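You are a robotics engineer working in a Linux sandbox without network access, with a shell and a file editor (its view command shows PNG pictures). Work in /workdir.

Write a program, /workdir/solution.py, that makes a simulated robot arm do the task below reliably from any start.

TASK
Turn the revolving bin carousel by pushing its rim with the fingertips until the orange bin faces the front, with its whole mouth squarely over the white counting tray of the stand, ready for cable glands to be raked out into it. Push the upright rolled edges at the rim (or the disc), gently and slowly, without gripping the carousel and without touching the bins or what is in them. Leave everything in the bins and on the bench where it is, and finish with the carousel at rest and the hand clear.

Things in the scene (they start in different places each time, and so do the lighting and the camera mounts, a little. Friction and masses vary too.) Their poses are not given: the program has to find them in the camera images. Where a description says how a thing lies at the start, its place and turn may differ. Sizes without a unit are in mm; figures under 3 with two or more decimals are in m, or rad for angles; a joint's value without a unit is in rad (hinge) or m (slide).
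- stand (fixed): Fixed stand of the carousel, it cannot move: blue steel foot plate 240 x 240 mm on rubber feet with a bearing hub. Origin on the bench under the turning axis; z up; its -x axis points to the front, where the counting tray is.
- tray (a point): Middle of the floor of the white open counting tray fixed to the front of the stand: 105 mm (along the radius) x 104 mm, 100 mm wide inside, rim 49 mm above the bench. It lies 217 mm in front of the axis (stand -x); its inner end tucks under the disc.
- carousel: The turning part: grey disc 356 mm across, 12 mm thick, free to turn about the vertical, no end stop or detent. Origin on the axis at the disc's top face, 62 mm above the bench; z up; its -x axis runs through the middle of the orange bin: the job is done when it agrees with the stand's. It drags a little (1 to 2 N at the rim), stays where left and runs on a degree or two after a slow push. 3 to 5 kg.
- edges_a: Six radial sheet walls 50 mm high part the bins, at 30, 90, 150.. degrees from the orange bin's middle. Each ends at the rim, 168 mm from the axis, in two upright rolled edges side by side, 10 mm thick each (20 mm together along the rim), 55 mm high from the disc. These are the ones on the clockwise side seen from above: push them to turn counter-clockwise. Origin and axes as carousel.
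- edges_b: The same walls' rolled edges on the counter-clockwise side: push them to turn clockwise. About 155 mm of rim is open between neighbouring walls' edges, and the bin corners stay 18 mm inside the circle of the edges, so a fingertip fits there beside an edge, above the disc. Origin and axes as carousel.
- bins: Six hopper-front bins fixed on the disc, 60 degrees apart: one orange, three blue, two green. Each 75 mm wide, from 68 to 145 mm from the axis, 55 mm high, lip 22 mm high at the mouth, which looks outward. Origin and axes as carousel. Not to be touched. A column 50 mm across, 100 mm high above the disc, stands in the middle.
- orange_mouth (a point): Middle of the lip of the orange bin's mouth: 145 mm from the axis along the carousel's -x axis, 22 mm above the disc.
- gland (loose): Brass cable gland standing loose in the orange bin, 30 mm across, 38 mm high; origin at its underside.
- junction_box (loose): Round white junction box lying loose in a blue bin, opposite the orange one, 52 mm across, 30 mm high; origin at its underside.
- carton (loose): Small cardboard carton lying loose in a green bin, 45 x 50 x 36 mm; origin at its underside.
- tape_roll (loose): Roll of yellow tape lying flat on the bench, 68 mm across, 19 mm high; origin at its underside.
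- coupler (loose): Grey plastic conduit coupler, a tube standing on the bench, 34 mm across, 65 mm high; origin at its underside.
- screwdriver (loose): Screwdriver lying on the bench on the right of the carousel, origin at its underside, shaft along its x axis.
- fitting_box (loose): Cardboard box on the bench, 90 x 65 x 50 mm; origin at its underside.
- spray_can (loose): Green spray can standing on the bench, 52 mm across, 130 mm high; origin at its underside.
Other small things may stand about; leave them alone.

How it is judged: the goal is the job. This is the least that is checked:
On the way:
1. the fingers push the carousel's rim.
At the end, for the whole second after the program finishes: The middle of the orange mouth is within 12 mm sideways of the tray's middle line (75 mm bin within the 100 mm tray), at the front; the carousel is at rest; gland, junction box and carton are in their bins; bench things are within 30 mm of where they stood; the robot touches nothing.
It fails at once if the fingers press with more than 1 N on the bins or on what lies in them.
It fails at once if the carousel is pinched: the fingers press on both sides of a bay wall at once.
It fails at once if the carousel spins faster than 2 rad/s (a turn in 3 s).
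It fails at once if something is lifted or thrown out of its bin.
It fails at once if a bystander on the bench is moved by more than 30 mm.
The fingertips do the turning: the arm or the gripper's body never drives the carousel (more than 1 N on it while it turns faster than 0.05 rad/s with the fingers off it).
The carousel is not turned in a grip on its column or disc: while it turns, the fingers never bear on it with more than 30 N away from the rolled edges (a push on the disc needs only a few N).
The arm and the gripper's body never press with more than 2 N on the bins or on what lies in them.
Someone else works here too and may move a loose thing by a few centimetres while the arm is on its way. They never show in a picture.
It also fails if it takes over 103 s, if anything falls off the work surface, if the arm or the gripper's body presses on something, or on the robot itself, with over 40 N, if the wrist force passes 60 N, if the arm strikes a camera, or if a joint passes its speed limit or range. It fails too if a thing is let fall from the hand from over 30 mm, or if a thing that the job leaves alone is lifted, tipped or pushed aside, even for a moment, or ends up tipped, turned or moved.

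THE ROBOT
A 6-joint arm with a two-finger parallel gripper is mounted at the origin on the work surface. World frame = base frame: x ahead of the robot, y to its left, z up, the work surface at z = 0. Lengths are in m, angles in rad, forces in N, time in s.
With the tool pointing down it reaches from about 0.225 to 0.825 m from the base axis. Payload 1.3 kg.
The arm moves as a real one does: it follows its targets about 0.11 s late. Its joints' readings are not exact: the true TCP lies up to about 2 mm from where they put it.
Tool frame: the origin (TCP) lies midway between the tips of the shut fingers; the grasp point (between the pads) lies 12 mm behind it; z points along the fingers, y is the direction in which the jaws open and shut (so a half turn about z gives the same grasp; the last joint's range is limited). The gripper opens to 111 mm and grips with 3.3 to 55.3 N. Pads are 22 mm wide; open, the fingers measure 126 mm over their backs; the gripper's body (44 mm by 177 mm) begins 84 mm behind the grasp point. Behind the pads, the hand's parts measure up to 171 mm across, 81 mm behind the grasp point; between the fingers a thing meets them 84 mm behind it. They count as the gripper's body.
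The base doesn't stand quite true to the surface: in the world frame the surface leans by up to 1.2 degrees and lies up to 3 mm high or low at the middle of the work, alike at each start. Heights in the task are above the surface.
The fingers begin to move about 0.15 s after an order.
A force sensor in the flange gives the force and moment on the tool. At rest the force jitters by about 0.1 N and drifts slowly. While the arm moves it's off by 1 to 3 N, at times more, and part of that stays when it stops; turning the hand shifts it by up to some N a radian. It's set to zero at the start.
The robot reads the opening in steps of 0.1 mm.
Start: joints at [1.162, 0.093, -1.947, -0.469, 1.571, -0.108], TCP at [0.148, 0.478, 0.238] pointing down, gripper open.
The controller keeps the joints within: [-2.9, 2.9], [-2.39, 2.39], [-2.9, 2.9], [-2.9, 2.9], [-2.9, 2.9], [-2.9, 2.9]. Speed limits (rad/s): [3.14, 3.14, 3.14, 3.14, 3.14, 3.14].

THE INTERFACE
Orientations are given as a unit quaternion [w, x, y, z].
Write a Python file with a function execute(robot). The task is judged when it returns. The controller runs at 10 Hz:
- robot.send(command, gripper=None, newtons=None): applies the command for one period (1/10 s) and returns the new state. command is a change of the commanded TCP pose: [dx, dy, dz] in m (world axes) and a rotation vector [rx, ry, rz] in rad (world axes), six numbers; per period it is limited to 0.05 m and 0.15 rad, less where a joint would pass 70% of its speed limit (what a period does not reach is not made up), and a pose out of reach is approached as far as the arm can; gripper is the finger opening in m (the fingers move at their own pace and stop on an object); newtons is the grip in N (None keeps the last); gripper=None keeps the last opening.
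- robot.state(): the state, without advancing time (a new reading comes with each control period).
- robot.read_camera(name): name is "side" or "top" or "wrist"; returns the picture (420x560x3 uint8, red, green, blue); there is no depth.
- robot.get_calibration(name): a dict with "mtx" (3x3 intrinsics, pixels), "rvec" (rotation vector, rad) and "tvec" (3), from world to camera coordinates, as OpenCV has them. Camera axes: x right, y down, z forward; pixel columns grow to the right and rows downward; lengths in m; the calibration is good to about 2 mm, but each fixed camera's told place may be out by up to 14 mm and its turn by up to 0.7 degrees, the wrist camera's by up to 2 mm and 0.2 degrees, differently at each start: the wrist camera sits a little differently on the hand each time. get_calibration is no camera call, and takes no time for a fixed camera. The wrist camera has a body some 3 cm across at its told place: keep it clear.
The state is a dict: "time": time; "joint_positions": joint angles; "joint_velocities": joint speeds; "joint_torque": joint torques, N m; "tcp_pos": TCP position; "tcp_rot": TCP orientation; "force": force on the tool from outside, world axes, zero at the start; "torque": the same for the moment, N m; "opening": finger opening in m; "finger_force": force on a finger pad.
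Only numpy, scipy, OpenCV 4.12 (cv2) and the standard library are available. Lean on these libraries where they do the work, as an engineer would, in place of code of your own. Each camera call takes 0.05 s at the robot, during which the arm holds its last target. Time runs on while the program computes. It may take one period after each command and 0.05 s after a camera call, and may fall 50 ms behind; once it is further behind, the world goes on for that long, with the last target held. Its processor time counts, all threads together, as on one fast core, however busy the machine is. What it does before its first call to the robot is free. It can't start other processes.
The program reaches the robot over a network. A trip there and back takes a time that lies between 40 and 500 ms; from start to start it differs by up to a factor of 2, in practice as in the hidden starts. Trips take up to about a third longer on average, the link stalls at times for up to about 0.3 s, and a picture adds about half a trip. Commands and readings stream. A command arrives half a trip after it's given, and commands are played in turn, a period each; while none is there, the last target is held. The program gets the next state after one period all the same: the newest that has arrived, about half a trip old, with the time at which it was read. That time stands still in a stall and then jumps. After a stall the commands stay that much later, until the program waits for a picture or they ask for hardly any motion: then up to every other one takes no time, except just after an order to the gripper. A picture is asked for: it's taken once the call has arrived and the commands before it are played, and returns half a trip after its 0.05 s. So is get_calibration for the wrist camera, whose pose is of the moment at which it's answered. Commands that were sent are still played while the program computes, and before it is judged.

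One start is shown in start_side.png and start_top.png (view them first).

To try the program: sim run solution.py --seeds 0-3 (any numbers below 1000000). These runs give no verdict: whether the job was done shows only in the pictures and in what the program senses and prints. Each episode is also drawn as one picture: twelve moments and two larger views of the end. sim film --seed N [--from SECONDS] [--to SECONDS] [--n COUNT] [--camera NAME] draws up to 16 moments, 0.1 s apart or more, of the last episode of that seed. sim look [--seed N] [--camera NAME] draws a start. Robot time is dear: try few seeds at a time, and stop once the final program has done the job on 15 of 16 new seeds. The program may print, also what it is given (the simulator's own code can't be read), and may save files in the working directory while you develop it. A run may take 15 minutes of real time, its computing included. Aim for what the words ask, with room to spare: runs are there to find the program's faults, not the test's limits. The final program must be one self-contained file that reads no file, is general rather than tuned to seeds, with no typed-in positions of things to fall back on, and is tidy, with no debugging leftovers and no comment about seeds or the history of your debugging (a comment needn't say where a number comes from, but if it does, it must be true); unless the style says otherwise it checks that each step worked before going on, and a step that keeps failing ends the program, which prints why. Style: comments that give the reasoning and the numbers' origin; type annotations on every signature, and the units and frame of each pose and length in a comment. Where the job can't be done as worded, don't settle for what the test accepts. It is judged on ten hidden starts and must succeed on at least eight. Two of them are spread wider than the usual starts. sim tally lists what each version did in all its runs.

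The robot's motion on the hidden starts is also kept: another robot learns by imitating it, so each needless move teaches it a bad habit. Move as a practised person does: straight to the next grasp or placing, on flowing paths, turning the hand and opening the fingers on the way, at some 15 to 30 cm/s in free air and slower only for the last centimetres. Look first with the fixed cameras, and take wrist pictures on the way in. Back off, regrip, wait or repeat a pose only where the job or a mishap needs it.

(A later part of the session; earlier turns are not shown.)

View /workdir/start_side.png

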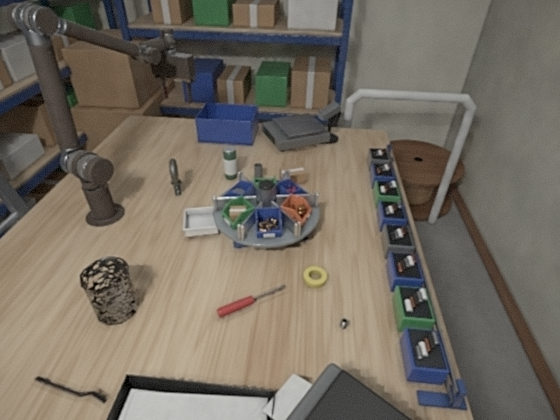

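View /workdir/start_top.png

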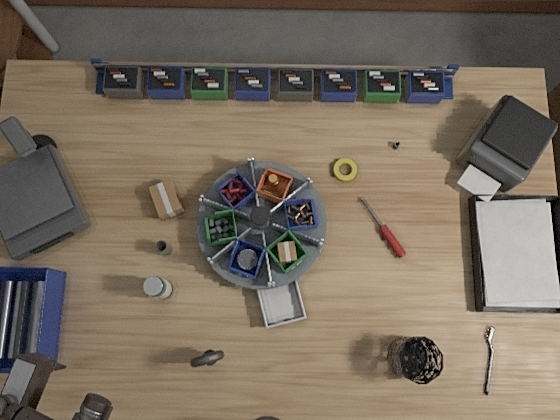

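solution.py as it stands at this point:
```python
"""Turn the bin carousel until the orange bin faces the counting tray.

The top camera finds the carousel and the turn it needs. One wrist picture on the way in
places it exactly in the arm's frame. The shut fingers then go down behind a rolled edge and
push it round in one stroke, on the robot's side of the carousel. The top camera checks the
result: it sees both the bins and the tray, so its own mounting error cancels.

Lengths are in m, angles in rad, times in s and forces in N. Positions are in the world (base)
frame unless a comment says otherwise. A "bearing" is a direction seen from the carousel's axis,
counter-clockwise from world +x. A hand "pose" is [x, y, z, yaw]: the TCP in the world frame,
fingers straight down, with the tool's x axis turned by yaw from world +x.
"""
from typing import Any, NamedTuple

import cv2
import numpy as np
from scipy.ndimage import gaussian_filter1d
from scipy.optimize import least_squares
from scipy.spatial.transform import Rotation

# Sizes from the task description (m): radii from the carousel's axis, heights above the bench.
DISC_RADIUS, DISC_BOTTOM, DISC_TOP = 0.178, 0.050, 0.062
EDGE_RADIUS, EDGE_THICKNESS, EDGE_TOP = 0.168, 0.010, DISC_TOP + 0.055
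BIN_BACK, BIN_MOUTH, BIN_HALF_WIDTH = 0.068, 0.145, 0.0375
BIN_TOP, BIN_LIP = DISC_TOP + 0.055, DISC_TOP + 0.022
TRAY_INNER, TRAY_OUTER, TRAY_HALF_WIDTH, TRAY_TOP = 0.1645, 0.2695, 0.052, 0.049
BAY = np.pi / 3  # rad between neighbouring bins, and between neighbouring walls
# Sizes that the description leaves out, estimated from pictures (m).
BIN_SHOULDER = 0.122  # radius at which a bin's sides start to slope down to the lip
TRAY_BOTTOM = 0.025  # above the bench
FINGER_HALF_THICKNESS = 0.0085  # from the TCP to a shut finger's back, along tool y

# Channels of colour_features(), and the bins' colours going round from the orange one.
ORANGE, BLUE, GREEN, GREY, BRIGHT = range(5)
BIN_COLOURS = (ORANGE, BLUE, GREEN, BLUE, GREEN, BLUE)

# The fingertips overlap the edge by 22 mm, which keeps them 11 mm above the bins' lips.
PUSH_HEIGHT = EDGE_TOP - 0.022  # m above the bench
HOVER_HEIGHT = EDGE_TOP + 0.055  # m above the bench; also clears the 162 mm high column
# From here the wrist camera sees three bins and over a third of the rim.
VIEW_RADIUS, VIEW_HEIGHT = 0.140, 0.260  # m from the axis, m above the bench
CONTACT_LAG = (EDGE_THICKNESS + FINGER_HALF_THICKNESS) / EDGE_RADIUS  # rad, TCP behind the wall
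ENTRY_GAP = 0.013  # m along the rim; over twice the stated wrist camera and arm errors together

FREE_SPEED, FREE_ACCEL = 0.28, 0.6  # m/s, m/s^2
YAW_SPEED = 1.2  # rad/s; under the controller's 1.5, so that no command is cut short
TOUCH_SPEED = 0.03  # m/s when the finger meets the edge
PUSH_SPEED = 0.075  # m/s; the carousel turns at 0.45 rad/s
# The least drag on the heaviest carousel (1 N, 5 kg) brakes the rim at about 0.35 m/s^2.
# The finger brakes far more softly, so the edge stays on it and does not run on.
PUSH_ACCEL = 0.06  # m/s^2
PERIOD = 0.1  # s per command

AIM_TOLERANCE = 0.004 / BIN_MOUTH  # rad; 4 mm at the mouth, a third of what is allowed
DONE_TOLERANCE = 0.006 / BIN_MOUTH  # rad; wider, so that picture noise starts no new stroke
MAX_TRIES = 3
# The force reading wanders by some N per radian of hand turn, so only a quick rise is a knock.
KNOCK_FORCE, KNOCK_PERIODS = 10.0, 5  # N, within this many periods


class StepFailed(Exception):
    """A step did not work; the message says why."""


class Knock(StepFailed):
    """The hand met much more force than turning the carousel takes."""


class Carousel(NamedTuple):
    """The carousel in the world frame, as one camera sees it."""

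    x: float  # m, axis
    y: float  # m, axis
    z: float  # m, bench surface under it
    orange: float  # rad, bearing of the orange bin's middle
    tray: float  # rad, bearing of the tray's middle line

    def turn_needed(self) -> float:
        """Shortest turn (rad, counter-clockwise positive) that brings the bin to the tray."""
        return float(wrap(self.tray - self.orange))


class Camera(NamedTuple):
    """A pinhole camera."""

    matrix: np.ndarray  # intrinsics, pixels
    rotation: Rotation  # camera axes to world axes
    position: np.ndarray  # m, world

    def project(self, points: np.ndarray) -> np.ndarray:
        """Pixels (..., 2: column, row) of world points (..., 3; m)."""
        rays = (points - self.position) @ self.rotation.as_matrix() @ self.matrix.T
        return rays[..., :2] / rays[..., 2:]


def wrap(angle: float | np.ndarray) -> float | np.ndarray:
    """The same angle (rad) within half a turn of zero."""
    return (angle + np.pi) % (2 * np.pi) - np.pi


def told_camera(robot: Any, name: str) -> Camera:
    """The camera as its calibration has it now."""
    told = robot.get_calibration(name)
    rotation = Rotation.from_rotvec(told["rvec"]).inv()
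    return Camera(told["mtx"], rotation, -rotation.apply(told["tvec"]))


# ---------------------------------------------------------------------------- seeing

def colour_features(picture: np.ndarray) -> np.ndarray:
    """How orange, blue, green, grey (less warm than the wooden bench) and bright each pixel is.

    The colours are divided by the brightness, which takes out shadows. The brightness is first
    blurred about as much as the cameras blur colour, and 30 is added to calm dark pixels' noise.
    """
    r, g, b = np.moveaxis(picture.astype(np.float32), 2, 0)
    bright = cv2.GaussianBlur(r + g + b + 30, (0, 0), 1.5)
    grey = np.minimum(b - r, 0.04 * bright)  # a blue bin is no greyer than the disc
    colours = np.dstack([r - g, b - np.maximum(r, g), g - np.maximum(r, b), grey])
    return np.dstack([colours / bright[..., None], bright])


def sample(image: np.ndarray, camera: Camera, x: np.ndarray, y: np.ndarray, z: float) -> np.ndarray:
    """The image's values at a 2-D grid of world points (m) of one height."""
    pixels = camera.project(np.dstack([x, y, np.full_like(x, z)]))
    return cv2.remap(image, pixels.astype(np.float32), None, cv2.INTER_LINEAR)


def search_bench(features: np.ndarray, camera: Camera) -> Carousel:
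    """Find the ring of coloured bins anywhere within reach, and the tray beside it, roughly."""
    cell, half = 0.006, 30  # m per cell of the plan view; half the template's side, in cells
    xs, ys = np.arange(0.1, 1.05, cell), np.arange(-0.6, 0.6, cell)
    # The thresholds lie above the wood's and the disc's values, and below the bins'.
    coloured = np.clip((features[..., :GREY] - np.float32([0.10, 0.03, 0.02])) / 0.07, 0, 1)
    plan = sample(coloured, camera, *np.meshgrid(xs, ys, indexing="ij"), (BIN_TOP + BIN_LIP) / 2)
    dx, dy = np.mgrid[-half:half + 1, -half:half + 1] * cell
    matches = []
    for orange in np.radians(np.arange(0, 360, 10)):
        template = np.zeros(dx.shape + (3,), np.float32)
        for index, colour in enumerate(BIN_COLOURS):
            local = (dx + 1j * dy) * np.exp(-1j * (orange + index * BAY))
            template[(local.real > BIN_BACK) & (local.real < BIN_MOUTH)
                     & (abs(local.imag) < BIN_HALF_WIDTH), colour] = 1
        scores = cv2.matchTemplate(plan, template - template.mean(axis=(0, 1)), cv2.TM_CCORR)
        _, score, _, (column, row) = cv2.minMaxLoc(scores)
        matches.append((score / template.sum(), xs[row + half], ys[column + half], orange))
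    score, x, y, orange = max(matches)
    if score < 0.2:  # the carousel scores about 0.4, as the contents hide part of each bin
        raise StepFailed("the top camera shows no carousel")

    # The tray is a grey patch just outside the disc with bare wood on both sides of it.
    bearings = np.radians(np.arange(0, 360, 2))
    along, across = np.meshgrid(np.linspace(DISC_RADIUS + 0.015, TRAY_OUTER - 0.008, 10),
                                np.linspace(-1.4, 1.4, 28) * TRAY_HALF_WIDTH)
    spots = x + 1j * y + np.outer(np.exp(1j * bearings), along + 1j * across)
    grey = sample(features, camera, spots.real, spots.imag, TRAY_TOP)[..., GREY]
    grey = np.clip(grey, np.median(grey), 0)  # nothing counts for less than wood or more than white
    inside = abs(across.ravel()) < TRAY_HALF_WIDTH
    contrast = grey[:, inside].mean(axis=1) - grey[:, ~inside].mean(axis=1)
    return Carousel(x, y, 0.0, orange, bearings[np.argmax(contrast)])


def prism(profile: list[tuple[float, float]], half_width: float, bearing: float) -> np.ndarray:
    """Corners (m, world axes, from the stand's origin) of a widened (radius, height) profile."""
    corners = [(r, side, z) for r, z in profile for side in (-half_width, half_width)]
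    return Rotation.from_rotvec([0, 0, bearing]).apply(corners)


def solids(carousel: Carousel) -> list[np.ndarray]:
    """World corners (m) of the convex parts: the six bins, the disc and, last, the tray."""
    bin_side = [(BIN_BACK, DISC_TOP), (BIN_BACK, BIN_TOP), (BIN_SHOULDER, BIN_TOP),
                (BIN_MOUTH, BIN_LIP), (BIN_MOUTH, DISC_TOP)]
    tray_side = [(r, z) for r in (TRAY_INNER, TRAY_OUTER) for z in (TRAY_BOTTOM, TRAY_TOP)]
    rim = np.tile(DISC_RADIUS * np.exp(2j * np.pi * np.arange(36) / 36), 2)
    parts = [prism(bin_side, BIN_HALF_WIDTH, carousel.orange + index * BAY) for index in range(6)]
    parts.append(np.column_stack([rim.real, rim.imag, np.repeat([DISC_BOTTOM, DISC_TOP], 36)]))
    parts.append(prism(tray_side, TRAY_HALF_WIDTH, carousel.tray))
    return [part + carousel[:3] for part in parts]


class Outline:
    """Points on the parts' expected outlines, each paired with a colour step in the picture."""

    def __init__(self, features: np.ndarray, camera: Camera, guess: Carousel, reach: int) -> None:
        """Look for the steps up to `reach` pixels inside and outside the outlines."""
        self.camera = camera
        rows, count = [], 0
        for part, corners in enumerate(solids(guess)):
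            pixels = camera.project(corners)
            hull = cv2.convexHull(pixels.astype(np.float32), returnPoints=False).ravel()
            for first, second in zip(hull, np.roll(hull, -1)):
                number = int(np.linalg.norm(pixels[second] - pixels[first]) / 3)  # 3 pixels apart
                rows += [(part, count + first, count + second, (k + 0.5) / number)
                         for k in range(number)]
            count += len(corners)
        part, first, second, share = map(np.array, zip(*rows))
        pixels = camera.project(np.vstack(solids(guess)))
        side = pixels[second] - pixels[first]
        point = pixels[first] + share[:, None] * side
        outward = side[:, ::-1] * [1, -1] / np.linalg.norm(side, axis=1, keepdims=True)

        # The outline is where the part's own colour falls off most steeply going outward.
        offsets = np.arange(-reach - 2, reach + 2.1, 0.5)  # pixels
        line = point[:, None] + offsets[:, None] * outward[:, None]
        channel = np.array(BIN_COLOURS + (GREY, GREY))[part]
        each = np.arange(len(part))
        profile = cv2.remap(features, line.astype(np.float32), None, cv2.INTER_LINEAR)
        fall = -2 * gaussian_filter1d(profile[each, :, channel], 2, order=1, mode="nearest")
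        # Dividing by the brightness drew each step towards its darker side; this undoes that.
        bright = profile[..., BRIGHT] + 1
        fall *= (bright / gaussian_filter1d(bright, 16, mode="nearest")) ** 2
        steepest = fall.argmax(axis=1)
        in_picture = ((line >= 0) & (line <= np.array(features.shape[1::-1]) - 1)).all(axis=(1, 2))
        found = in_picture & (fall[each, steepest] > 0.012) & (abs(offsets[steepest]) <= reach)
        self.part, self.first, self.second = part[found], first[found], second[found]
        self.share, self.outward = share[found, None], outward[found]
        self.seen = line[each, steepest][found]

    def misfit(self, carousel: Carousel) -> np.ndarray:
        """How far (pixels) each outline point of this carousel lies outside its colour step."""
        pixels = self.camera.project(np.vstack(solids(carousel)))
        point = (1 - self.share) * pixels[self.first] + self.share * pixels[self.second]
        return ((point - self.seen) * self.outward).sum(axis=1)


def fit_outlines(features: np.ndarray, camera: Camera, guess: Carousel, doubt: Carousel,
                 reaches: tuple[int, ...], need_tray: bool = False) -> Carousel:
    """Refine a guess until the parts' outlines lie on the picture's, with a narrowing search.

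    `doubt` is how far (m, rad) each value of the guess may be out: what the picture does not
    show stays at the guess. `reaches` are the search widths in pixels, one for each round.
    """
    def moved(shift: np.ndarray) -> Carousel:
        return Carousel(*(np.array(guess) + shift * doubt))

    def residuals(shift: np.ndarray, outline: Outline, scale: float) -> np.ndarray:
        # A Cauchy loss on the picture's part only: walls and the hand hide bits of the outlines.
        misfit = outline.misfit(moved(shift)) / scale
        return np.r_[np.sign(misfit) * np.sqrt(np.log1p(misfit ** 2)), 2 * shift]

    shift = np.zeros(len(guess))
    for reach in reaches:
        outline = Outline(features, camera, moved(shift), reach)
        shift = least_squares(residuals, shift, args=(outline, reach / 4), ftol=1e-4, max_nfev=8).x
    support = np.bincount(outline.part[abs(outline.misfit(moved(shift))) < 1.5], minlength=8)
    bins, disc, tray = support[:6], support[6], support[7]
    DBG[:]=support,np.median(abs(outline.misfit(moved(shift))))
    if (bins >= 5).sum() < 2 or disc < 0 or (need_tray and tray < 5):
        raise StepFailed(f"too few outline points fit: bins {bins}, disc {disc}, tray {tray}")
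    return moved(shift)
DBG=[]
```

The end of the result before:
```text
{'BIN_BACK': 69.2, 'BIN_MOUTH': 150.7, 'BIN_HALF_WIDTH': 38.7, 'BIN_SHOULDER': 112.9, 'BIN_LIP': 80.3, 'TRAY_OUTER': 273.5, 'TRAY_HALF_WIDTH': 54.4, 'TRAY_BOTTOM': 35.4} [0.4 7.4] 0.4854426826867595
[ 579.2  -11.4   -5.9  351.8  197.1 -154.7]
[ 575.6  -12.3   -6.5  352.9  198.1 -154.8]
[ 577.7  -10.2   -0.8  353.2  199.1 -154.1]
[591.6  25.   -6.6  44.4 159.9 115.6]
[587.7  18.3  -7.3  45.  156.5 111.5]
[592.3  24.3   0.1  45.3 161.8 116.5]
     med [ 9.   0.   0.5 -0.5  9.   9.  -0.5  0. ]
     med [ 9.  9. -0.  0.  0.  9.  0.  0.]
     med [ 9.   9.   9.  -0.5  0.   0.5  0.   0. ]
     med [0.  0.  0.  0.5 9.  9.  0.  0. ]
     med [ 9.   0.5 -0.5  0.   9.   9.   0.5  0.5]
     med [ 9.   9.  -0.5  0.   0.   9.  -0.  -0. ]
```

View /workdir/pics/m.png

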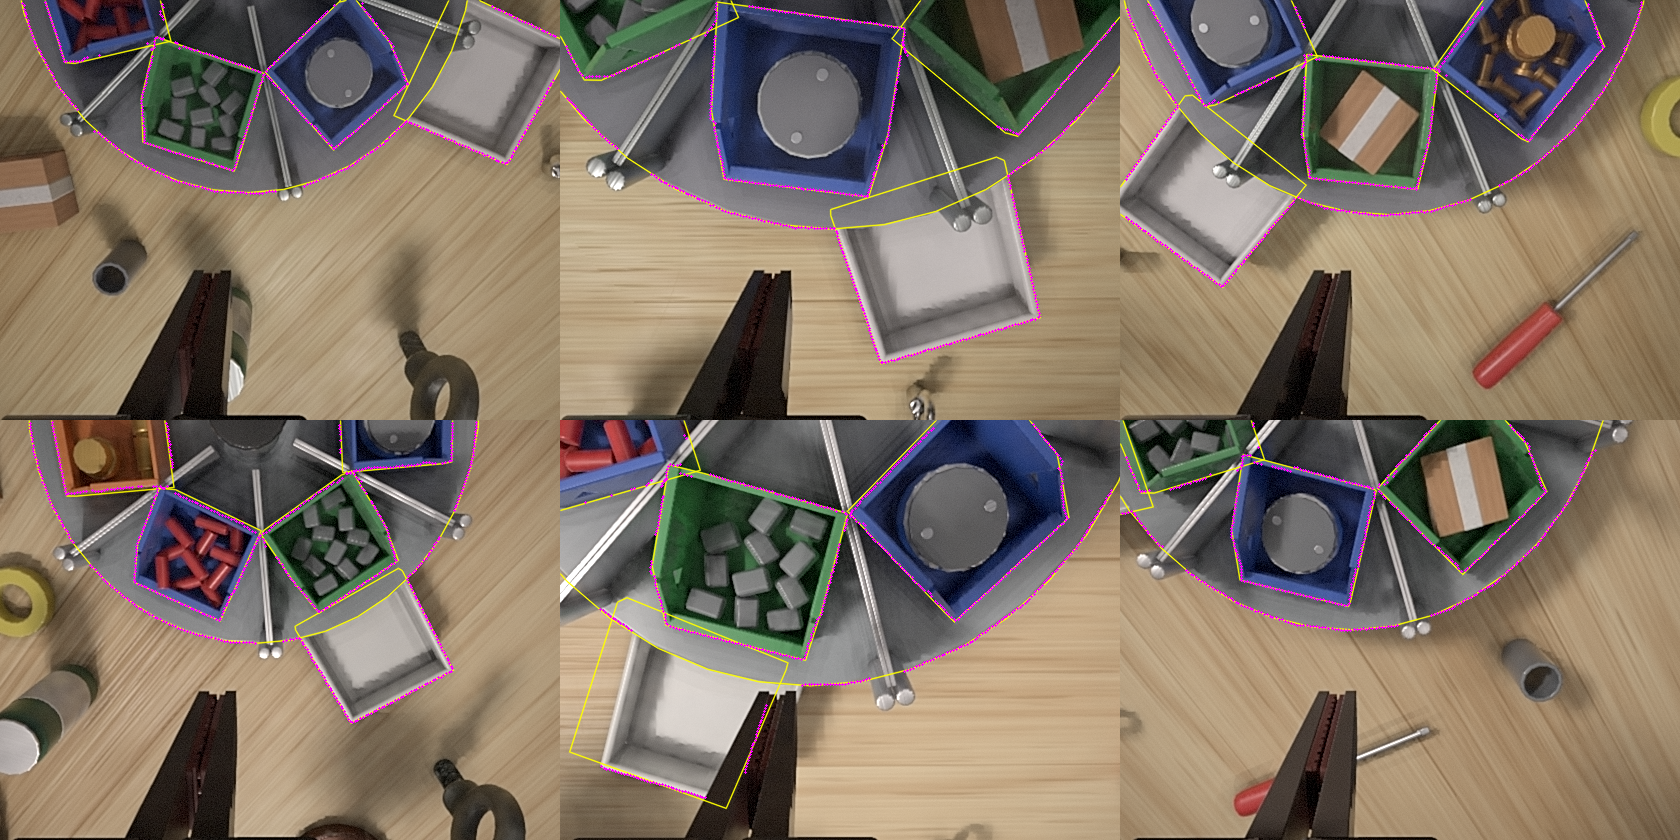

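```bash
cd /workdir; python3 - <<'E'
s=open("solution.py").read()
def cut(a,b,new):
    global s
    i=s.index(a);j=s.index(b,i) if b else len(s);s=s[:i]+new+s[j:]
cut("# Sizes from the task","# Channels of",'''# Sizes from the task description (m): radii from the carousel's axis, heights above the bench.
DISC_BOTTOM, DISC_TOP = 0.050, 0.062
EDGE_RADIUS, EDGE_THICKNESS, EDGE_TOP = 0.168, 0.010, DISC_TOP + 0.055
BIN_BACK, BIN_MOUTH, BIN_TOP, BIN_LIP = 0.068, 0.145, DISC_TOP + 0.055, DISC_TOP + 0.022
TRAY_INNER, TRAY_TOP = 0.1645, 0.049
BAY = np.pi / 3  # rad between neighbouring bins, and between neighbouring walls
# Outer sizes as they show in wrist pictures (m), again as radii and heights above the bench.
DISC_RADIUS = 0.177
BIN_FRONT, BIN_HALF_WIDTH = 0.149, 0.038
BIN_SHOULDER = 0.112  # radius at which a bin's sides start to slope down to the lip
TRAY_OUTER, TRAY_HALF_WIDTH, TRAY_BOTTOM = 0.272, 0.054, 0.035
FINGER_HALF_THICKNESS = 0.0085  # from the TCP to a shut finger's back, along tool y

''')
cut("def search_bench","def prism",'''def find_bins(features: np.ndarray, camera: Camera, around: Carousel, span: float,
              bearings: np.ndarray) -> Carousel:
    """Find the ring of coloured bins roughly, by matching its plan view.

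    The axis is sought within `span` (m, world x and y) of that of `around`, with the orange
    bin at each of `bearings` (rad).
    """
    cell, half = 0.006, 30  # m per cell of the plan view; half the template's side, in cells
    steps = np.arange(-span - half * cell, span + half * cell, cell)
    xs, ys = around.x + steps, around.y + steps
    # The thresholds lie above the wood's and the disc's values, and below the bins'.
    coloured = np.clip((features[..., :GREY] - np.float32([0.10, 0.03, 0.02])) / 0.07, 0, 1)
    plan = sample(coloured, camera, *np.meshgrid(xs, ys, indexing="ij"), (BIN_TOP + BIN_LIP) / 2)
    dx, dy = np.mgrid[-half:half + 1, -half:half + 1] * cell
    matches = []
    for orange in bearings:
        template = np.zeros(dx.shape + (3,), np.float32)
        for index, colour in enumerate(BIN_COLOURS):
            local = (dx + 1j * dy) * np.exp(-1j * (orange + index * BAY))
            template[(local.real > BIN_BACK) & (local.real < BIN_MOUTH)
                     & (abs(local.imag) < BIN_HALF_WIDTH), colour] = 1
        scores = cv2.matchTemplate(plan, template - template.mean(axis=(0, 1)), cv2.TM_CCORR)
        _, score, _, (column, row) = cv2.minMaxLoc(scores)
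        matches.append((score / template.sum(), xs[row + half], ys[column + half], orange))
    _, x, y, orange = max(matches)
    return around._replace(x=x, y=y, orange=orange)


def find_tray(features: np.ndarray, camera: Camera, carousel: Carousel) -> Carousel:
    """Find the tray roughly: a grey patch just outside the disc, with wood on both sides."""
    bearings = np.radians(np.arange(0, 360, 2))
    along, across = np.meshgrid(np.linspace(DISC_RADIUS + 0.015, TRAY_OUTER - 0.010, 10),
                                np.linspace(-1.4, 1.4, 28) * TRAY_HALF_WIDTH)
    spots = carousel.x + 1j * carousel.y + np.outer(np.exp(1j * bearings), along + 1j * across)
    grey = sample(features[..., GREY], camera, spots.real, spots.imag, TRAY_TOP)
    grey = np.clip(grey, np.median(grey), 0)  # nothing counts for less than wood or more than white
    inside = abs(across.ravel()) < TRAY_HALF_WIDTH
    contrast = grey[:, inside].mean(axis=1) - grey[:, ~inside].mean(axis=1)
    return carousel._replace(tray=bearings[np.argmax(contrast)])


''')
s=s.replace("(BIN_MOUTH, BIN_LIP), (BIN_MOUTH, DISC_TOP)]","(BIN_FRONT, BIN_LIP), (BIN_FRONT, DISC_TOP)]")
s=s.replace('''guess: Carousel, reach: int) -> None:''','''guess: Carousel, reach: int,
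                 with_tray: bool) -> None:''').replace("enumerate(solids(guess)):","enumerate(solids(guess)[:None if with_tray else -1]):")
cut("def fit_outlines",None,'''def fit_outlines(features: np.ndarray, camera: Camera, guess: Carousel, doubt: Carousel,
                 reaches: tuple[int, ...], with_tray: bool = False) -> Carousel:
    """Refine a guess until the parts' outlines lie on the picture's, with a narrowing search.

    `doubt` is how far (m, rad) each value of the guess may be out; zero holds the value fixed.
    `reaches` are the search widths in pixels, one for each round.
    """
    def moved(shift: np.ndarray) -> Carousel:
        return Carousel(*(np.array(guess) + shift * doubt))

    def residuals(shift: np.ndarray, outline: Outline, scale: float) -> np.ndarray:
        # A Cauchy loss on the picture's part only: walls and the hand hide bits of the outlines.
        misfit = outline.misfit(moved(shift)) / scale
        return np.r_[np.sign(misfit) * np.sqrt(np.log1p(misfit ** 2)), shift]

    shift = np.zeros(len(guess))
    for reach in reaches:
        outline = Outline(features, camera, moved(shift), reach, with_tray)
        shift = least_squares(residuals, shift, args=(outline, reach / 2), ftol=1e-4, max_nfev=8).x
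    # In the top picture a whole bin has about 30 outline points, the disc 100 and the tray 35.
    support = np.bincount(outline.part[abs(outline.misfit(moved(shift))) < 2], minlength=8)
    bins, disc, tray = support[:6], support[6], support[7]
    if (bins >= 15).sum() < 2 or disc < 30 or (with_tray and tray < 12):
        raise StepFailed(f"too few outline points fit: bins {bins}, disc {disc}, tray {tray}")
    return moved(shift)


def look_from_top(robot: Any, known: Carousel | None) -> Carousel:
    """The carousel as the top camera has it.

    Once the fixed stand is `known`, only the turn is measured, as the arm may hide the tray.
    """
    features, camera = colour_features(robot.read_camera("top")), told_camera(robot, "top")
    all_round = np.radians(np.arange(0, 360, 10))
    if known is None:
        # The search covers all that the arm can reach ahead of it: x 0 to 1 m, y -0.5 to 0.5 m.
        guess = find_bins(features, camera, Carousel(0.5, 0, 0, 0, 0), 0.5, all_round)
        return fit_outlines(features, camera, find_tray(features, camera, guess),
                            Carousel(0.01, 0.01, 0.01, 0.1, 0.1), (6, 4, 4), with_tray=True)
    guess = known._replace(orange=find_bins(features, camera, known, 0.012, all_round).orange)
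    return fit_outlines(features, camera, guess, Carousel(0, 0, 0, 0.1, 0), (6, 4, 4))


def look_from_wrist(picture: np.ndarray, camera: Camera, from_top: Carousel) -> Carousel:
    """The carousel as the arm has it. The top camera's stated errors add up to some 30 mm."""
    features = colour_features(picture)
    guess = find_bins(features, camera, from_top._replace(z=0.0), 0.06, np.array([from_top.orange]))
    seen = fit_outlines(features, camera, guess, Carousel(0.01, 0.01, 0.002, 0.03, 0), (16, 8, 4))
    return seen._replace(tray=seen.orange + from_top.turn_needed())


# ---------------------------------------------------------------------------- moving

class Leg(NamedTuple):
    """A stretch of a path, with its limits."""

    poses: np.ndarray  # closely spaced hand poses, one to a row
    speed: float  # m/s
    accel: float = FREE_ACCEL  # m/s^2


def curve(*controls: np.ndarray) -> np.ndarray:
    """Hand poses along the Bezier curve of these control poses."""
    return BPoly(np.array(controls)[:, None], [0, 1])(np.linspace(0, 1, 100))


def rim_pose(carousel: Carousel, bearing: float, height: float,
             radius: float = EDGE_RADIUS) -> np.ndarray:
    """Hand pose at a bearing (rad, 0 to 2 pi), height (m above the bench) and radius (m).

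    A finger's flat, 22 mm wide back faces along the rim, so it holds on an edge through 10 mm
    of radial error. The wrist camera is on the inner side, which keeps the last joint near the
    middle of its range on the robot's side of the carousel.
    """
    return np.array([carousel.x + radius * np.cos(bearing), carousel.y + radius * np.sin(bearing),
                     carousel.z + height, bearing - np.pi])


def rim_arc(carousel: Carousel, start: float, end: float) -> np.ndarray:
    """Hand poses along the edges' circle at pushing height, between two bearings (rad)."""
    return np.array([rim_pose(carousel, b, PUSH_HEIGHT) for b in np.linspace(start, end, 200)])


def tool_rotation(state: dict[str, Any]) -> Rotation:
    """Tool axes to world axes, as read."""
    return Rotation.from_quat(np.roll(state["tcp_rot"], -1))


class Arm:
    """Streams paths to the robot and keeps track of the commanded pose."""

    def __init__(self, robot: Any) -> None:
        self.robot = robot
        camera = told_camera(robot, "wrist")
        self.adopt_reading()
        # The wrist camera's mount (tool frame, m), asked for once while the arm stands still.
        self.mount = Camera(camera.matrix, self.rotation.inv() * camera.rotation,
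                            self.rotation.inv().apply(camera.position - self.pose[:3]))

    def adopt_reading(self) -> None:
        """Commands are relative, so take the resting arm's reading as the commanded pose."""
        state = self.robot.state()
        self.rotation = tool_rotation(state)
        x, y, _ = self.rotation.apply([1, 0, 0])
        self.pose = np.r_[state["tcp_pos"], np.arctan2(y, x)]

    def follow(self, *legs: Leg, guarded: bool = False) -> None:
        """Run through the legs as one motion from rest to rest, with the fingers shut."""
        poses = np.vstack([legs[0].poses[:1]] + [leg.poses[1:] for leg in legs])
        limit, accel = np.repeat([leg[1:] for leg in legs],
                                 [len(leg.poses) - 1 for leg in legs], axis=0).T
        steps = np.diff(poses, axis=0)
        length = np.linalg.norm(steps[:, :3], axis=1) + 1e-9
        limit = np.minimum(limit, YAW_SPEED * length / (abs(steps[:, 3]) + 1e-9))
        # The fastest speeds within the limits: a pass for speeding up, and one for braking.
        speed = np.r_[0, np.minimum(limit[:-1], limit[1:]), 0]
        gain = 2 * accel * length
        for i in range(len(steps)):
            speed[i + 1] = min(speed[i + 1], (speed[i] ** 2 + gain[i]) ** 0.5)
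        for i in reversed(range(len(steps))):
            speed[i] = min(speed[i], (speed[i + 1] ** 2 + gain[i]) ** 0.5)
        times = np.r_[0, np.cumsum(2 * length / (speed[:-1] + speed[1:]))]
        ticks = np.linspace(0, times[-1], int(np.ceil(times[-1] / PERIOD)) + 1)[1:]

        forces = deque([self.robot.state()["force"]], maxlen=KNOCK_PERIODS)
        for pose in np.column_stack([np.interp(ticks, times, axis) for axis in poses.T]):
            force = self.step_to(pose)["force"]
            if guarded and np.linalg.norm(force - forces[0]) > KNOCK_FORCE:
                raise StepFailed("the fingers met far more force than the carousel's drag")
            forces.append(force)

    def step_to(self, pose: np.ndarray) -> dict[str, Any]:
        """Command a hand pose for one period; returns the new state."""
        rotation = Rotation.from_euler("xz", [np.pi, pose[3]])
        command = np.r_[pose[:3] - self.pose[:3], (rotation * self.rotation.inv()).as_rotvec()]
        self.pose, self.rotation = pose, rotation
        return self.robot.send(command, gripper=0.0, newtons=SHUT_FORCE)

    def wrist_picture(self) -> tuple[np.ndarray, Camera]:
        """A wrist picture and the camera that took it."""
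        for _ in range(2):  # the arm runs 0.11 s behind its targets
            self.step_to(self.pose)
        picture = self.robot.read_camera("wrist")
        self.adopt_reading()
        return picture, Camera(self.mount.matrix, self.rotation * self.mount.rotation,
                               self.pose[:3] + self.rotation.apply(self.mount.position))


# ---------------------------------------------------------------------------- the job

def choose_contact(carousel: Carousel) -> float:
    """Bearing (rad, 0 to 2 pi) of the TCP as the finger meets the best edge to push.

    That is the edge whose stroke is most nearly centred on the robot's side, where even half a
    turn stays within reach and the arm never lies over the bins.
    """
    turn = carousel.turn_needed()
    near_side = np.pi + np.arctan2(carousel.y, carousel.x)
    contacts = carousel.orange + (np.arange(6) + 0.5) * BAY - np.sign(turn) * CONTACT_LAG
    return near_side - turn / 2 + min(wrap(contacts + turn / 2 - near_side), key=abs)


def fly_to(arm: Arm, goal: np.ndarray) -> None:
    """Go to a hand pose in an arch: things as tall as the hand is high may stand beside it."""
    rise = min(0.10, 0.3 * np.linalg.norm(goal[:2] - arm.pose[:2]))  # m
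    way = goal - arm.pose
    arm.follow(Leg(curve(arm.pose, arm.pose + [0, 0, rise, way[3] / 4],
                         goal - way / 6 + [0, 0, 0.6 * rise, 0], goal), FREE_SPEED))


def push_round(arm: Arm, carousel: Carousel, contact: float) -> None:
    """Go down behind the edge met at the bearing `contact` (rad) and push it round, in one go."""
    turn = carousel.turn_needed()
    per_metre = np.sign(turn) / EDGE_RADIUS  # rad per m along the rim, in the pushing direction
    entry = contact - ENTRY_GAP * per_metre
    slow_from = contact - TOUCH_ZONE * per_metre
    slow_to = contact + min(TOUCH_ZONE * per_metre, turn / 2, key=abs)
    above = rim_pose(carousel, entry, EDGE_TOP + 0.010)
    beside = rim_pose(carousel, entry, PUSH_HEIGHT)
    arm.follow(
        Leg(curve(arm.pose, rim_pose(carousel, entry, CLEAR_HEIGHT), above, above), FREE_SPEED),
        Leg(curve(above, beside, beside, rim_pose(carousel, slow_from, PUSH_HEIGHT)), ENTRY_SPEED),
        Leg(rim_arc(carousel, slow_from, slow_to), TOUCH_SPEED, PUSH_ACCEL),
        Leg(rim_arc(carousel, slow_to, contact + turn), PUSH_SPEED, PUSH_ACCEL),
        guarded=True)


def withdraw(arm: Arm, carousel: Carousel) -> None:
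    """Ease back off the edge, so as not to drag it, and rise clear of the carousel."""
    back = arm.pose[3] + np.pi - np.sign(carousel.turn_needed()) * ENTRY_GAP / EDGE_RADIUS
    off = rim_pose(carousel, back, arm.pose[2] - carousel.z + 0.010)
    clear = rim_pose(carousel, back, CLEAR_HEIGHT, EDGE_RADIUS + 0.020)
    arm.follow(Leg(curve(arm.pose, off, clear), FREE_SPEED))


def stroke(arm: Arm, from_top: Carousel) -> None:
    """Make the turn that the top camera asks for, and leave the hand clear."""
    contact = choose_contact(from_top)
    sense = np.sign(from_top.turn_needed())
    entry = contact - sense * ENTRY_GAP / EDGE_RADIUS
    fly_to(arm, rim_pose(from_top._replace(z=0.0), entry, VIEW_HEIGHT, VIEW_RADIUS))
    carousel = look_from_wrist(*arm.wrist_picture(), from_top)
    try:
        push_round(arm, carousel, contact + wrap(carousel.orange - from_top.orange))
        # Check while the finger is still at the edge, where making up a little is one short push.
        # A shortfall of more than the finger's lag would mean that the edge has slipped past it.
        short = sense * look_from_top(arm.robot, from_top).turn_needed()
        if AIM_TOLERANCE < short < CONTACT_LAG:
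            here = arm.pose[3] + np.pi
            arm.follow(Leg(rim_arc(carousel, here, here + sense * short), TOUCH_SPEED, PUSH_ACCEL),
                       guarded=True)
    finally:
        withdraw(arm, carousel)


def execute(robot: Any) -> None:
    """Look and push until the orange bin is seen at the tray with the hand clear."""
    arm = Arm(robot)
    seen, trouble = None, ""
    for tries_left in range(MAX_TRIES, -1, -1):
        try:
            seen = look_from_top(robot, seen)
            off = seen.turn_needed()
            if abs(off) <= DONE_TOLERANCE:
                print(f"Done: the orange mouth is {1000 * BIN_MOUTH * abs(off):.1f} mm "
                      "from the tray's middle line.")
                return
            trouble = f"the orange bin is still {np.degrees(off):.1f} degrees from the tray"
            if tries_left:
                print(f"Turning the carousel by {np.degrees(off):.1f} degrees.")
                stroke(arm, seen)
        except StepFailed as failure:
            trouble = str(failure)
            print(f"A step failed: {trouble}.")
    print(f"Giving up after {MAX_TRIES} tries: {trouble}.")
''')
cut("class Knock","class Carousel","")
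s=s.replace("from typing","from collections import deque\nfrom typing").replace("from scipy.ndimage","from scipy.interpolate import BPoly\nfrom scipy.ndimage")
cut("HOVER_HEIGHT =","# From here","CLEAR_HEIGHT = 0.200  # m above the bench; well over the column, whose top is at 0.162\n")
cut("TOUCH_SPEED =","PUSH_SPEED",'''ENTRY_SPEED = 0.06  # m/s for the last 3 cm down beside the edge
TOUCH_SPEED, TOUCH_ZONE = 0.03, 0.004  # m/s, within this many m of where the edge is expected
''')
s=s.replace("PERIOD = 0.1  # s per command\n","PERIOD = 0.1  # s per command\nSHUT_FORCE = 15.0  # N; holds the fingers together against a push of a few N\n")
open("solution.py","w").write(s)
E
cat > dbg_tail.py <<'E'

import pickle
_ex=execute;_fit=fit_outlines;LOG={"s":[],"fit":[]}
def fit_outlines(f,k,g,d,r,with_tray=False):
    c=_fit(f,k,g,d,r,with_tray);o=Outline(f,k,c,4,with_tray);LOG["fit"].append(tuple(c))
    print("  fit",np.r_[np.array(c[:3])*1e3,np.degrees(c[3:]),np.degrees(c.turn_needed())].round(1).tolist(),np.bincount(o.part[abs(o.misfit(c))<2],minlength=8));return c
_st=Arm.step_to
def st(self,p):
    s=_st(self,p);LOG["s"].append((p,s));return s
Arm.step_to=st
def execute(robot):
    _ex(robot)
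    LOG["w"]=robot.read_camera("wrist");LOG["wc"]=robot.get_calibration("wrist");LOG["top"]=robot.read_camera("top");LOG["top_c"]=robot.get_calibration("top")
    n="/workdir/d/r%d.pkl"%int(LOG["fit"][0][0]*1e5);print(n);pickle.dump(LOG,open(n,"wb"))
E
cat solution.py dbg_tail.py > dbg.py; sim run dbg.py --seeds 0-2
```

```text
seed 0: ran (14.08 s, 0.4 s of it while the program computed)
  peaks (forces smoothed over 0.04 s; joint_speed as a share of its limit): {'wrist_N': 2.28, 'joint_speed': 0.31}
  printed:
      fit [598.5, 23.5, 2.6, 44.3, 160.1, 115.8] [29 34 33 35 30 32 92 39]
    Turning the carousel by 115.8 degrees.
      fit [589.7, 22.4, -3.0, 44.4, 160.1, 115.7] [ 73  99  94  22   0   0 164   0]
      fit [598.5, 23.5, 2.6, 159.8, 160.1, 0.3] [33 37 30 34 28 33 72  0]
      fit [598.5, 23.5, 2.6, 160.0, 160.1, 0.1] [37 34 32 34 30 33 79  0]
    Done: the orange mouth is 0.1 mm from the tray's middle line.
    /workdir/d/r59851.pkl
seed 1: ran (15.97 s, 0.4 s of it while the program computed)
  peaks (forces smoothed over 0.04 s; joint_speed as a share of its limit): {'wrist_N': 2.86, 'joint_speed': 0.29}
  printed:
      fit [566.6, 9.4, -5.6, 352.6, 197.9, -154.7] [34 29 36 35 34 32 93 39]
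    Turning the carousel by -154.7 degrees.
      fit [575.7, -11.5, -3.8, 352.8, 197.9, -154.9] [ 74   0   0  52  97  79 178   0]
      fit [566.6, 9.4, -5.6, 198.9, 197.9, -1.0] [36 36 32 33 29 39 74  0]
      fit [566.6, 9.4, -5.6, 198.6, 197.9, -0.7] [33 32 28 32 29 36 85  0]
    Done: the orange mouth is 1.8 mm from the tray's middle line.
    /workdir/d/r56661.pkl
seed 2: ran (11.82 s, 0.4 s of it while the program computed)
  peaks (forces smoothed over 0.04 s; joint_speed as a share of its limit): {'wrist_N': 2.88, 'joint_speed': 0.31}
  printed:
      fit [577.1, 9.1, 9.1, 219.0, 163.5, -55.5] [35 34 34 31 33 34 94 39]
    Turning the carousel by -55.5 degrees.
      fit [564.7, 4.0, -3.3, 218.9, 163.5, -55.4] [ 80  63   0   0  47 118 156   0]
      fit [577.1, 9.1, 9.1, 163.8, 163.5, -0.2] [31 37 30 33 29 36 80  0]
      fit [577.1, 9.1, 9.1, 163.7, 163.5, -0.1] [36 38 26 34 30 35 84  0]
    Done: the orange mouth is 0.3 mm from the tray's middle line.
    /workdir/d/r57707.pkl
seed 0 drawn, picture: /workdir/pics/film_19_0.png
seed 1 drawn, picture: /workdir/pics/film_19_1.png
seed 2 drawn, picture: /workdir/pics/film_19_2.png
3 run
```

View /workdir/pics/film_19_1.png

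```bash
cd /workdir; cat > t3.py <<'E'
import pickle,sys,numpy as np
np.set_printoptions(precision=1,suppress=True,linewidth=200)
L=pickle.load(open(sys.argv[1],"rb"));c=L["fit"][1];pp=None
def pol(p):return np.array([np.degrees(np.arctan2(p[1]-c[1],p[0]-c[0]))%360,1e3*np.hypot(p[0]-c[0],p[1]-c[1]),1e3*(p[2]-c[2])])
for i,(p,s) in enumerate(L["s"]):
    v=0 if pp is None else np.linalg.norm(p[:3]-pp[:3])*1e3;pp=p
    if i%2==0:print(round(s["time"],2),pol(p),pol(s["tcp_pos"]),"v%.0f"%v,s["force"],round(s["joint_positions"][5],2))
E
python3 t3.py d/r56661.pkl; sim film --seed 1 --from 4.5 --to 15 --n 12 --camera wrist
```

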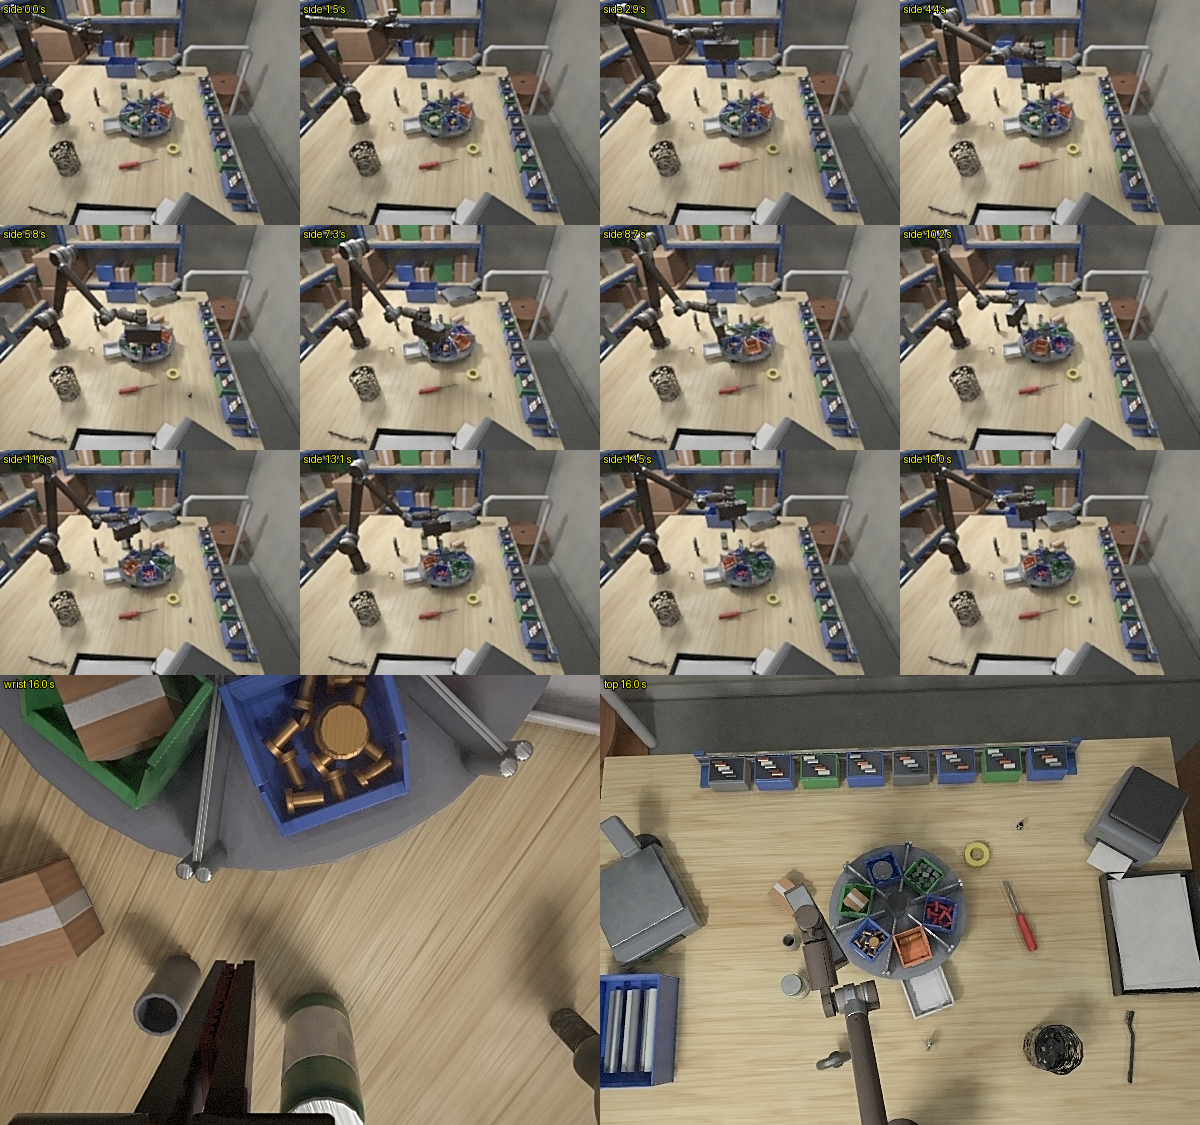

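```text
0.51 [131.5 651.2 243.5] [131.5 651.5 240.7] v0 [0.1 0.5 0.3] -0.11
0.71 [131.6 639.9 262.5] [131.4 650.2 246.9] v14 [-0.4  0.3 -2. ] -0.11
0.9 [132.  599.7 282.7] [131.4 635.7 266.1] v25 [-0.1  1.4  0.2] -0.16
1.11 [132.7 547.1 295.4] [131.4 593.3 292. ] v27 [-0.7  1.4 -0. ] -0.28
1.3 [133.5 493.5 302.8] [132.  542.5 303.9] v27 [-0.2  0.8  1.9] -0.41
1.5 [134.5 439.7 307.3] [132.7 488.4 311.2] v27 [ 0.4  0.6 -0.5] -0.56
1.7 [135.7 386.  309.8] [133.7 434.2 315.7] v27 [-0.3  0.3 -0.4] -0.72
1.9 [137.4 332.4 310.7] [134.8 380.  318.1] v27 [1.6 1.1 0.9] -0.88
2.11 [139.8 279.3 310.2] [136.7 324.1 318.4] v27 [ 0.5  1.6 -0.3] -1.05
2.31 [143.2 226.9 308.5] [139.8 272.4 315.1] v27 [1.6 1.3 0.5] -1.2
2.5 [148.6 175.8 305.6] [143.1 222.3 313.8] v27 [ 1.2  2.  -0.1] -1.34
2.7 [158.3 127.6 301.3] [148.6 171.2 311.1] v27 [0.7 0.9 0.9] -1.48
2.91 [178.1  87.2 295.6] [159.2 121.1 306.8] v27 [ 0.6  0.9 -0.2] -1.6
3.11 [216.4  69.5 288. ] [181.   81.9 301.1] v27 [ 1.7  0.6 -0.6] -1.71
3.31 [252.7  87.3 277.7] [222.1  68.1 293.4] v25 [ 0.5  2.7 -0.4] -1.8
3.51 [266.3 110.3 268.1] [255.5  91.  283.1] v14 [0.1 2.2 0.1] -1.88
3.7 [269.6 118.8 263.8] [267.1 112.8 273.9] v3 [ 1.2  1.4 -1.2] -1.93
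3.9 [269.6 118.8 263.8] [270.6 118.9 267.1] v0 [0.6 1.7 0.4] -1.94
4.34 [271.7 125.6 256.4] [271.5 119.2 265. ] v9 [ 0.6  1.8 -0.1] -1.94
4.55 [272.6 143.2 225.4] [274.2 124.2 256.9] v21 [2.3 2.4 1.8] -1.95
4.75 [273.3 161.1 175. ] [275.1 140.4 221.8] v27 [2.2 2.  1.8] -1.98
4.95 [273.5 167.4 137.9] [274.4 162.7 172.1] v16 [ 0.3 -1.3 -0.7] -2.01
5.15 [273.5 168.  122. ] [274.5 167.3 137.6] v6 [1.3 1.1 0.6] -2.02
5.35 [273.5 168.  110. ] [274.3 167.6 121.4] v6 [1.2 0.6 0.3] -2.02
5.54 [273.1 168.   98.2] [273.9 167.3 109. ] v6 [2.5 1.8 0.6] -2.02
5.75 [270.1 168.   95. ] [272.7 166.9  97. ] v4 [ 1.9  2.3 -0.1] -2.0
5.95 [268. 168.  95.] [269.7 166.7  89.6] v3 [ 0.4  1.7 -0.8] -1.96
6.15 [265.7 168.   95. ] [267.9 165.7  91.1] v4 [ 1.7  1.3 -1.1] -1.93
6.35 [262.6 168.   95. ] [265.6 165.1  93.3] v5 [ 1.8  0.5 -2.1] -1.89
6.55 [258.6 168.   95. ] [262.3 165.2  94.2] v6 [ 2.9  1.9 -1.1] -1.84
6.75 [253.9 168.   95. ] [258.2 165.1  94.5] v7 [ 2.6  0.4 -1.2] -1.77
6.94 [248.8 168.   95. ] [253.6 165.   94.6] v7 [ 2.2  1.  -1. ] -1.69
7.15 [243.7 168.   95. ] [248.3 165.   95. ] v7 [ 1.7  1.  -1.3] -1.6
7.34 [238.6 168.   95. ] [243.3 164.9  95.1] v7 [ 0.9 -0.2 -1.2] -1.52
7.55 [233.5 168.   95. ] [238.  165.   95.5] v7 [ 0.7 -1.2 -1.3] -1.42
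7.74 [228.4 168.   95. ] [233.  165.   95.6] v7 [ 0.7 -1.5  0.5] -1.32
7.95 [223.3 168.   95. ] [227.8 165.2  96. ] v7 [ 1.4 -1.2  0. ] -1.22
8.15 [218.2 168.   95. ] [222.7 165.3  96.2] v7 [ 0.2 -1.2 -0.4] -1.12
8.34 [213.1 168.   95. ] [218.  165.5  96.4] v7 [-0.2 -2.1 -1. ] -1.02
8.55 [208. 168.  95.] [212.9 165.9  96.6] v7 [-1.4 -0.8  0.1] -0.91
8.74 [202.9 168.   95. ] [208.6 167.4  96.8] v7 [-1.3 -1.4 -0.4] -0.8
8.94 [197.8 168.   95. ] [204.6 170.2  96.6] v7 [-3.6 -2.  -0.9] -0.69
9.14 [192.7 168.   95. ] [199.6 170.1  96.5] v7 [-4.5 -1.9  1.6] -0.57
9.34 [187.6 168.   95. ] [194.6 169.7  96.3] v7 [-5.9 -2.5  1.2] -0.45
9.55 [182.5 168.   95. ] [189.3 169.2  96.1] v7 [-5.5 -0.9  1.1] -0.33
9.75 [177.4 168.   95. ] [184.2 168.6  95.8] v7 [-7.  -1.2  1.8] -0.21
9.95 [172.3 168.   95. ] [179.  168.2  95.6] v7 [-7.  -1.4 -0.4] -0.09
10.15 [167.2 168.   95. ] [173.9 168.6  95.9] v7 [-4.5 -1.   0.6] 0.05
10.34 [162.1 168.   95. ] [169.2 169.2  96.7] v7 [-5.8 -1.2 -1.2] 0.18
10.55 [157. 168.  95.] [163.8 169.2  96.6] v7 [-8.2 -0.4 -1.2] 0.3
10.75 [151.9 168.   95. ] [158.7 168.6  96.6] v7 [-8.5  0.9 -0.7] 0.41
10.94 [146.8 168.   95. ] [153.8 168.   96.7] v7 [-8.7  2.1  0.4] 0.53
11.14 [141.7 168.   95. ] [148.6 167.5  96.7] v7 [-8.9  1.7 -0.8] 0.64
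11.35 [136.6 168.   95. ] [143.3 166.9  96.7] v7 [-8.4  3.4 -0.8] 0.76
11.55 [131.5 168.   95. ] [138.1 166.4  96.7] v7 [-9.3  3.   0.4] 0.88
11.75 [126.7 168.   95. ] [132.9 166.6  96.5] v7 [-9.   3.7 -1. ] 0.98
11.94 [122.6 168.   95. ] [128.1 166.5  96.7] v6 [-8.6  3.1 -0.5] 1.08
12.15 [119.4 168.   95. ] [123.8 166.4  96.8] v4 [-8.5  4.2 -1.5] 1.16
12.34 [116.9 168.   95. ] [120.6 166.4  96.7] v3 [-9.1  3.5 -0. ] 1.22
12.55 [115.3 168.   95. ] [116.8 166.4  96.5] v2 [-7.9  4.5  1.9] 1.27
12.74 [114.6 168.   95. ] [115.1 166.8  95.2] v1 [-8.9  4.1  2.2] 1.3
13.19 [115.  168.   96.9] [114.2 168.2  94. ] v3 [-7.9  3.5  0.1] 1.32
13.38 [117.3 171.2 117. ] [114.8 170.3  94.9] v13 [-7.6  5.2 -1.4] 1.3
13.59 [118.5 179.2 157.8] [117.  173.2 118.2] v23 [-7.2  3.7 -0.7] 1.27
13.78 [118.8 185.8 189.4] [118.5 181.2 154.6] v13 [-7.5  4.1  0.2] 1.26
13.99 [118.8 188.  200. ] [118.7 188.  186.2] v3 [-6.   4.4  0.5] 1.27
picture: /workdir/pics/part_0_1.png
```

View /workdir/pics/part_0_1.png

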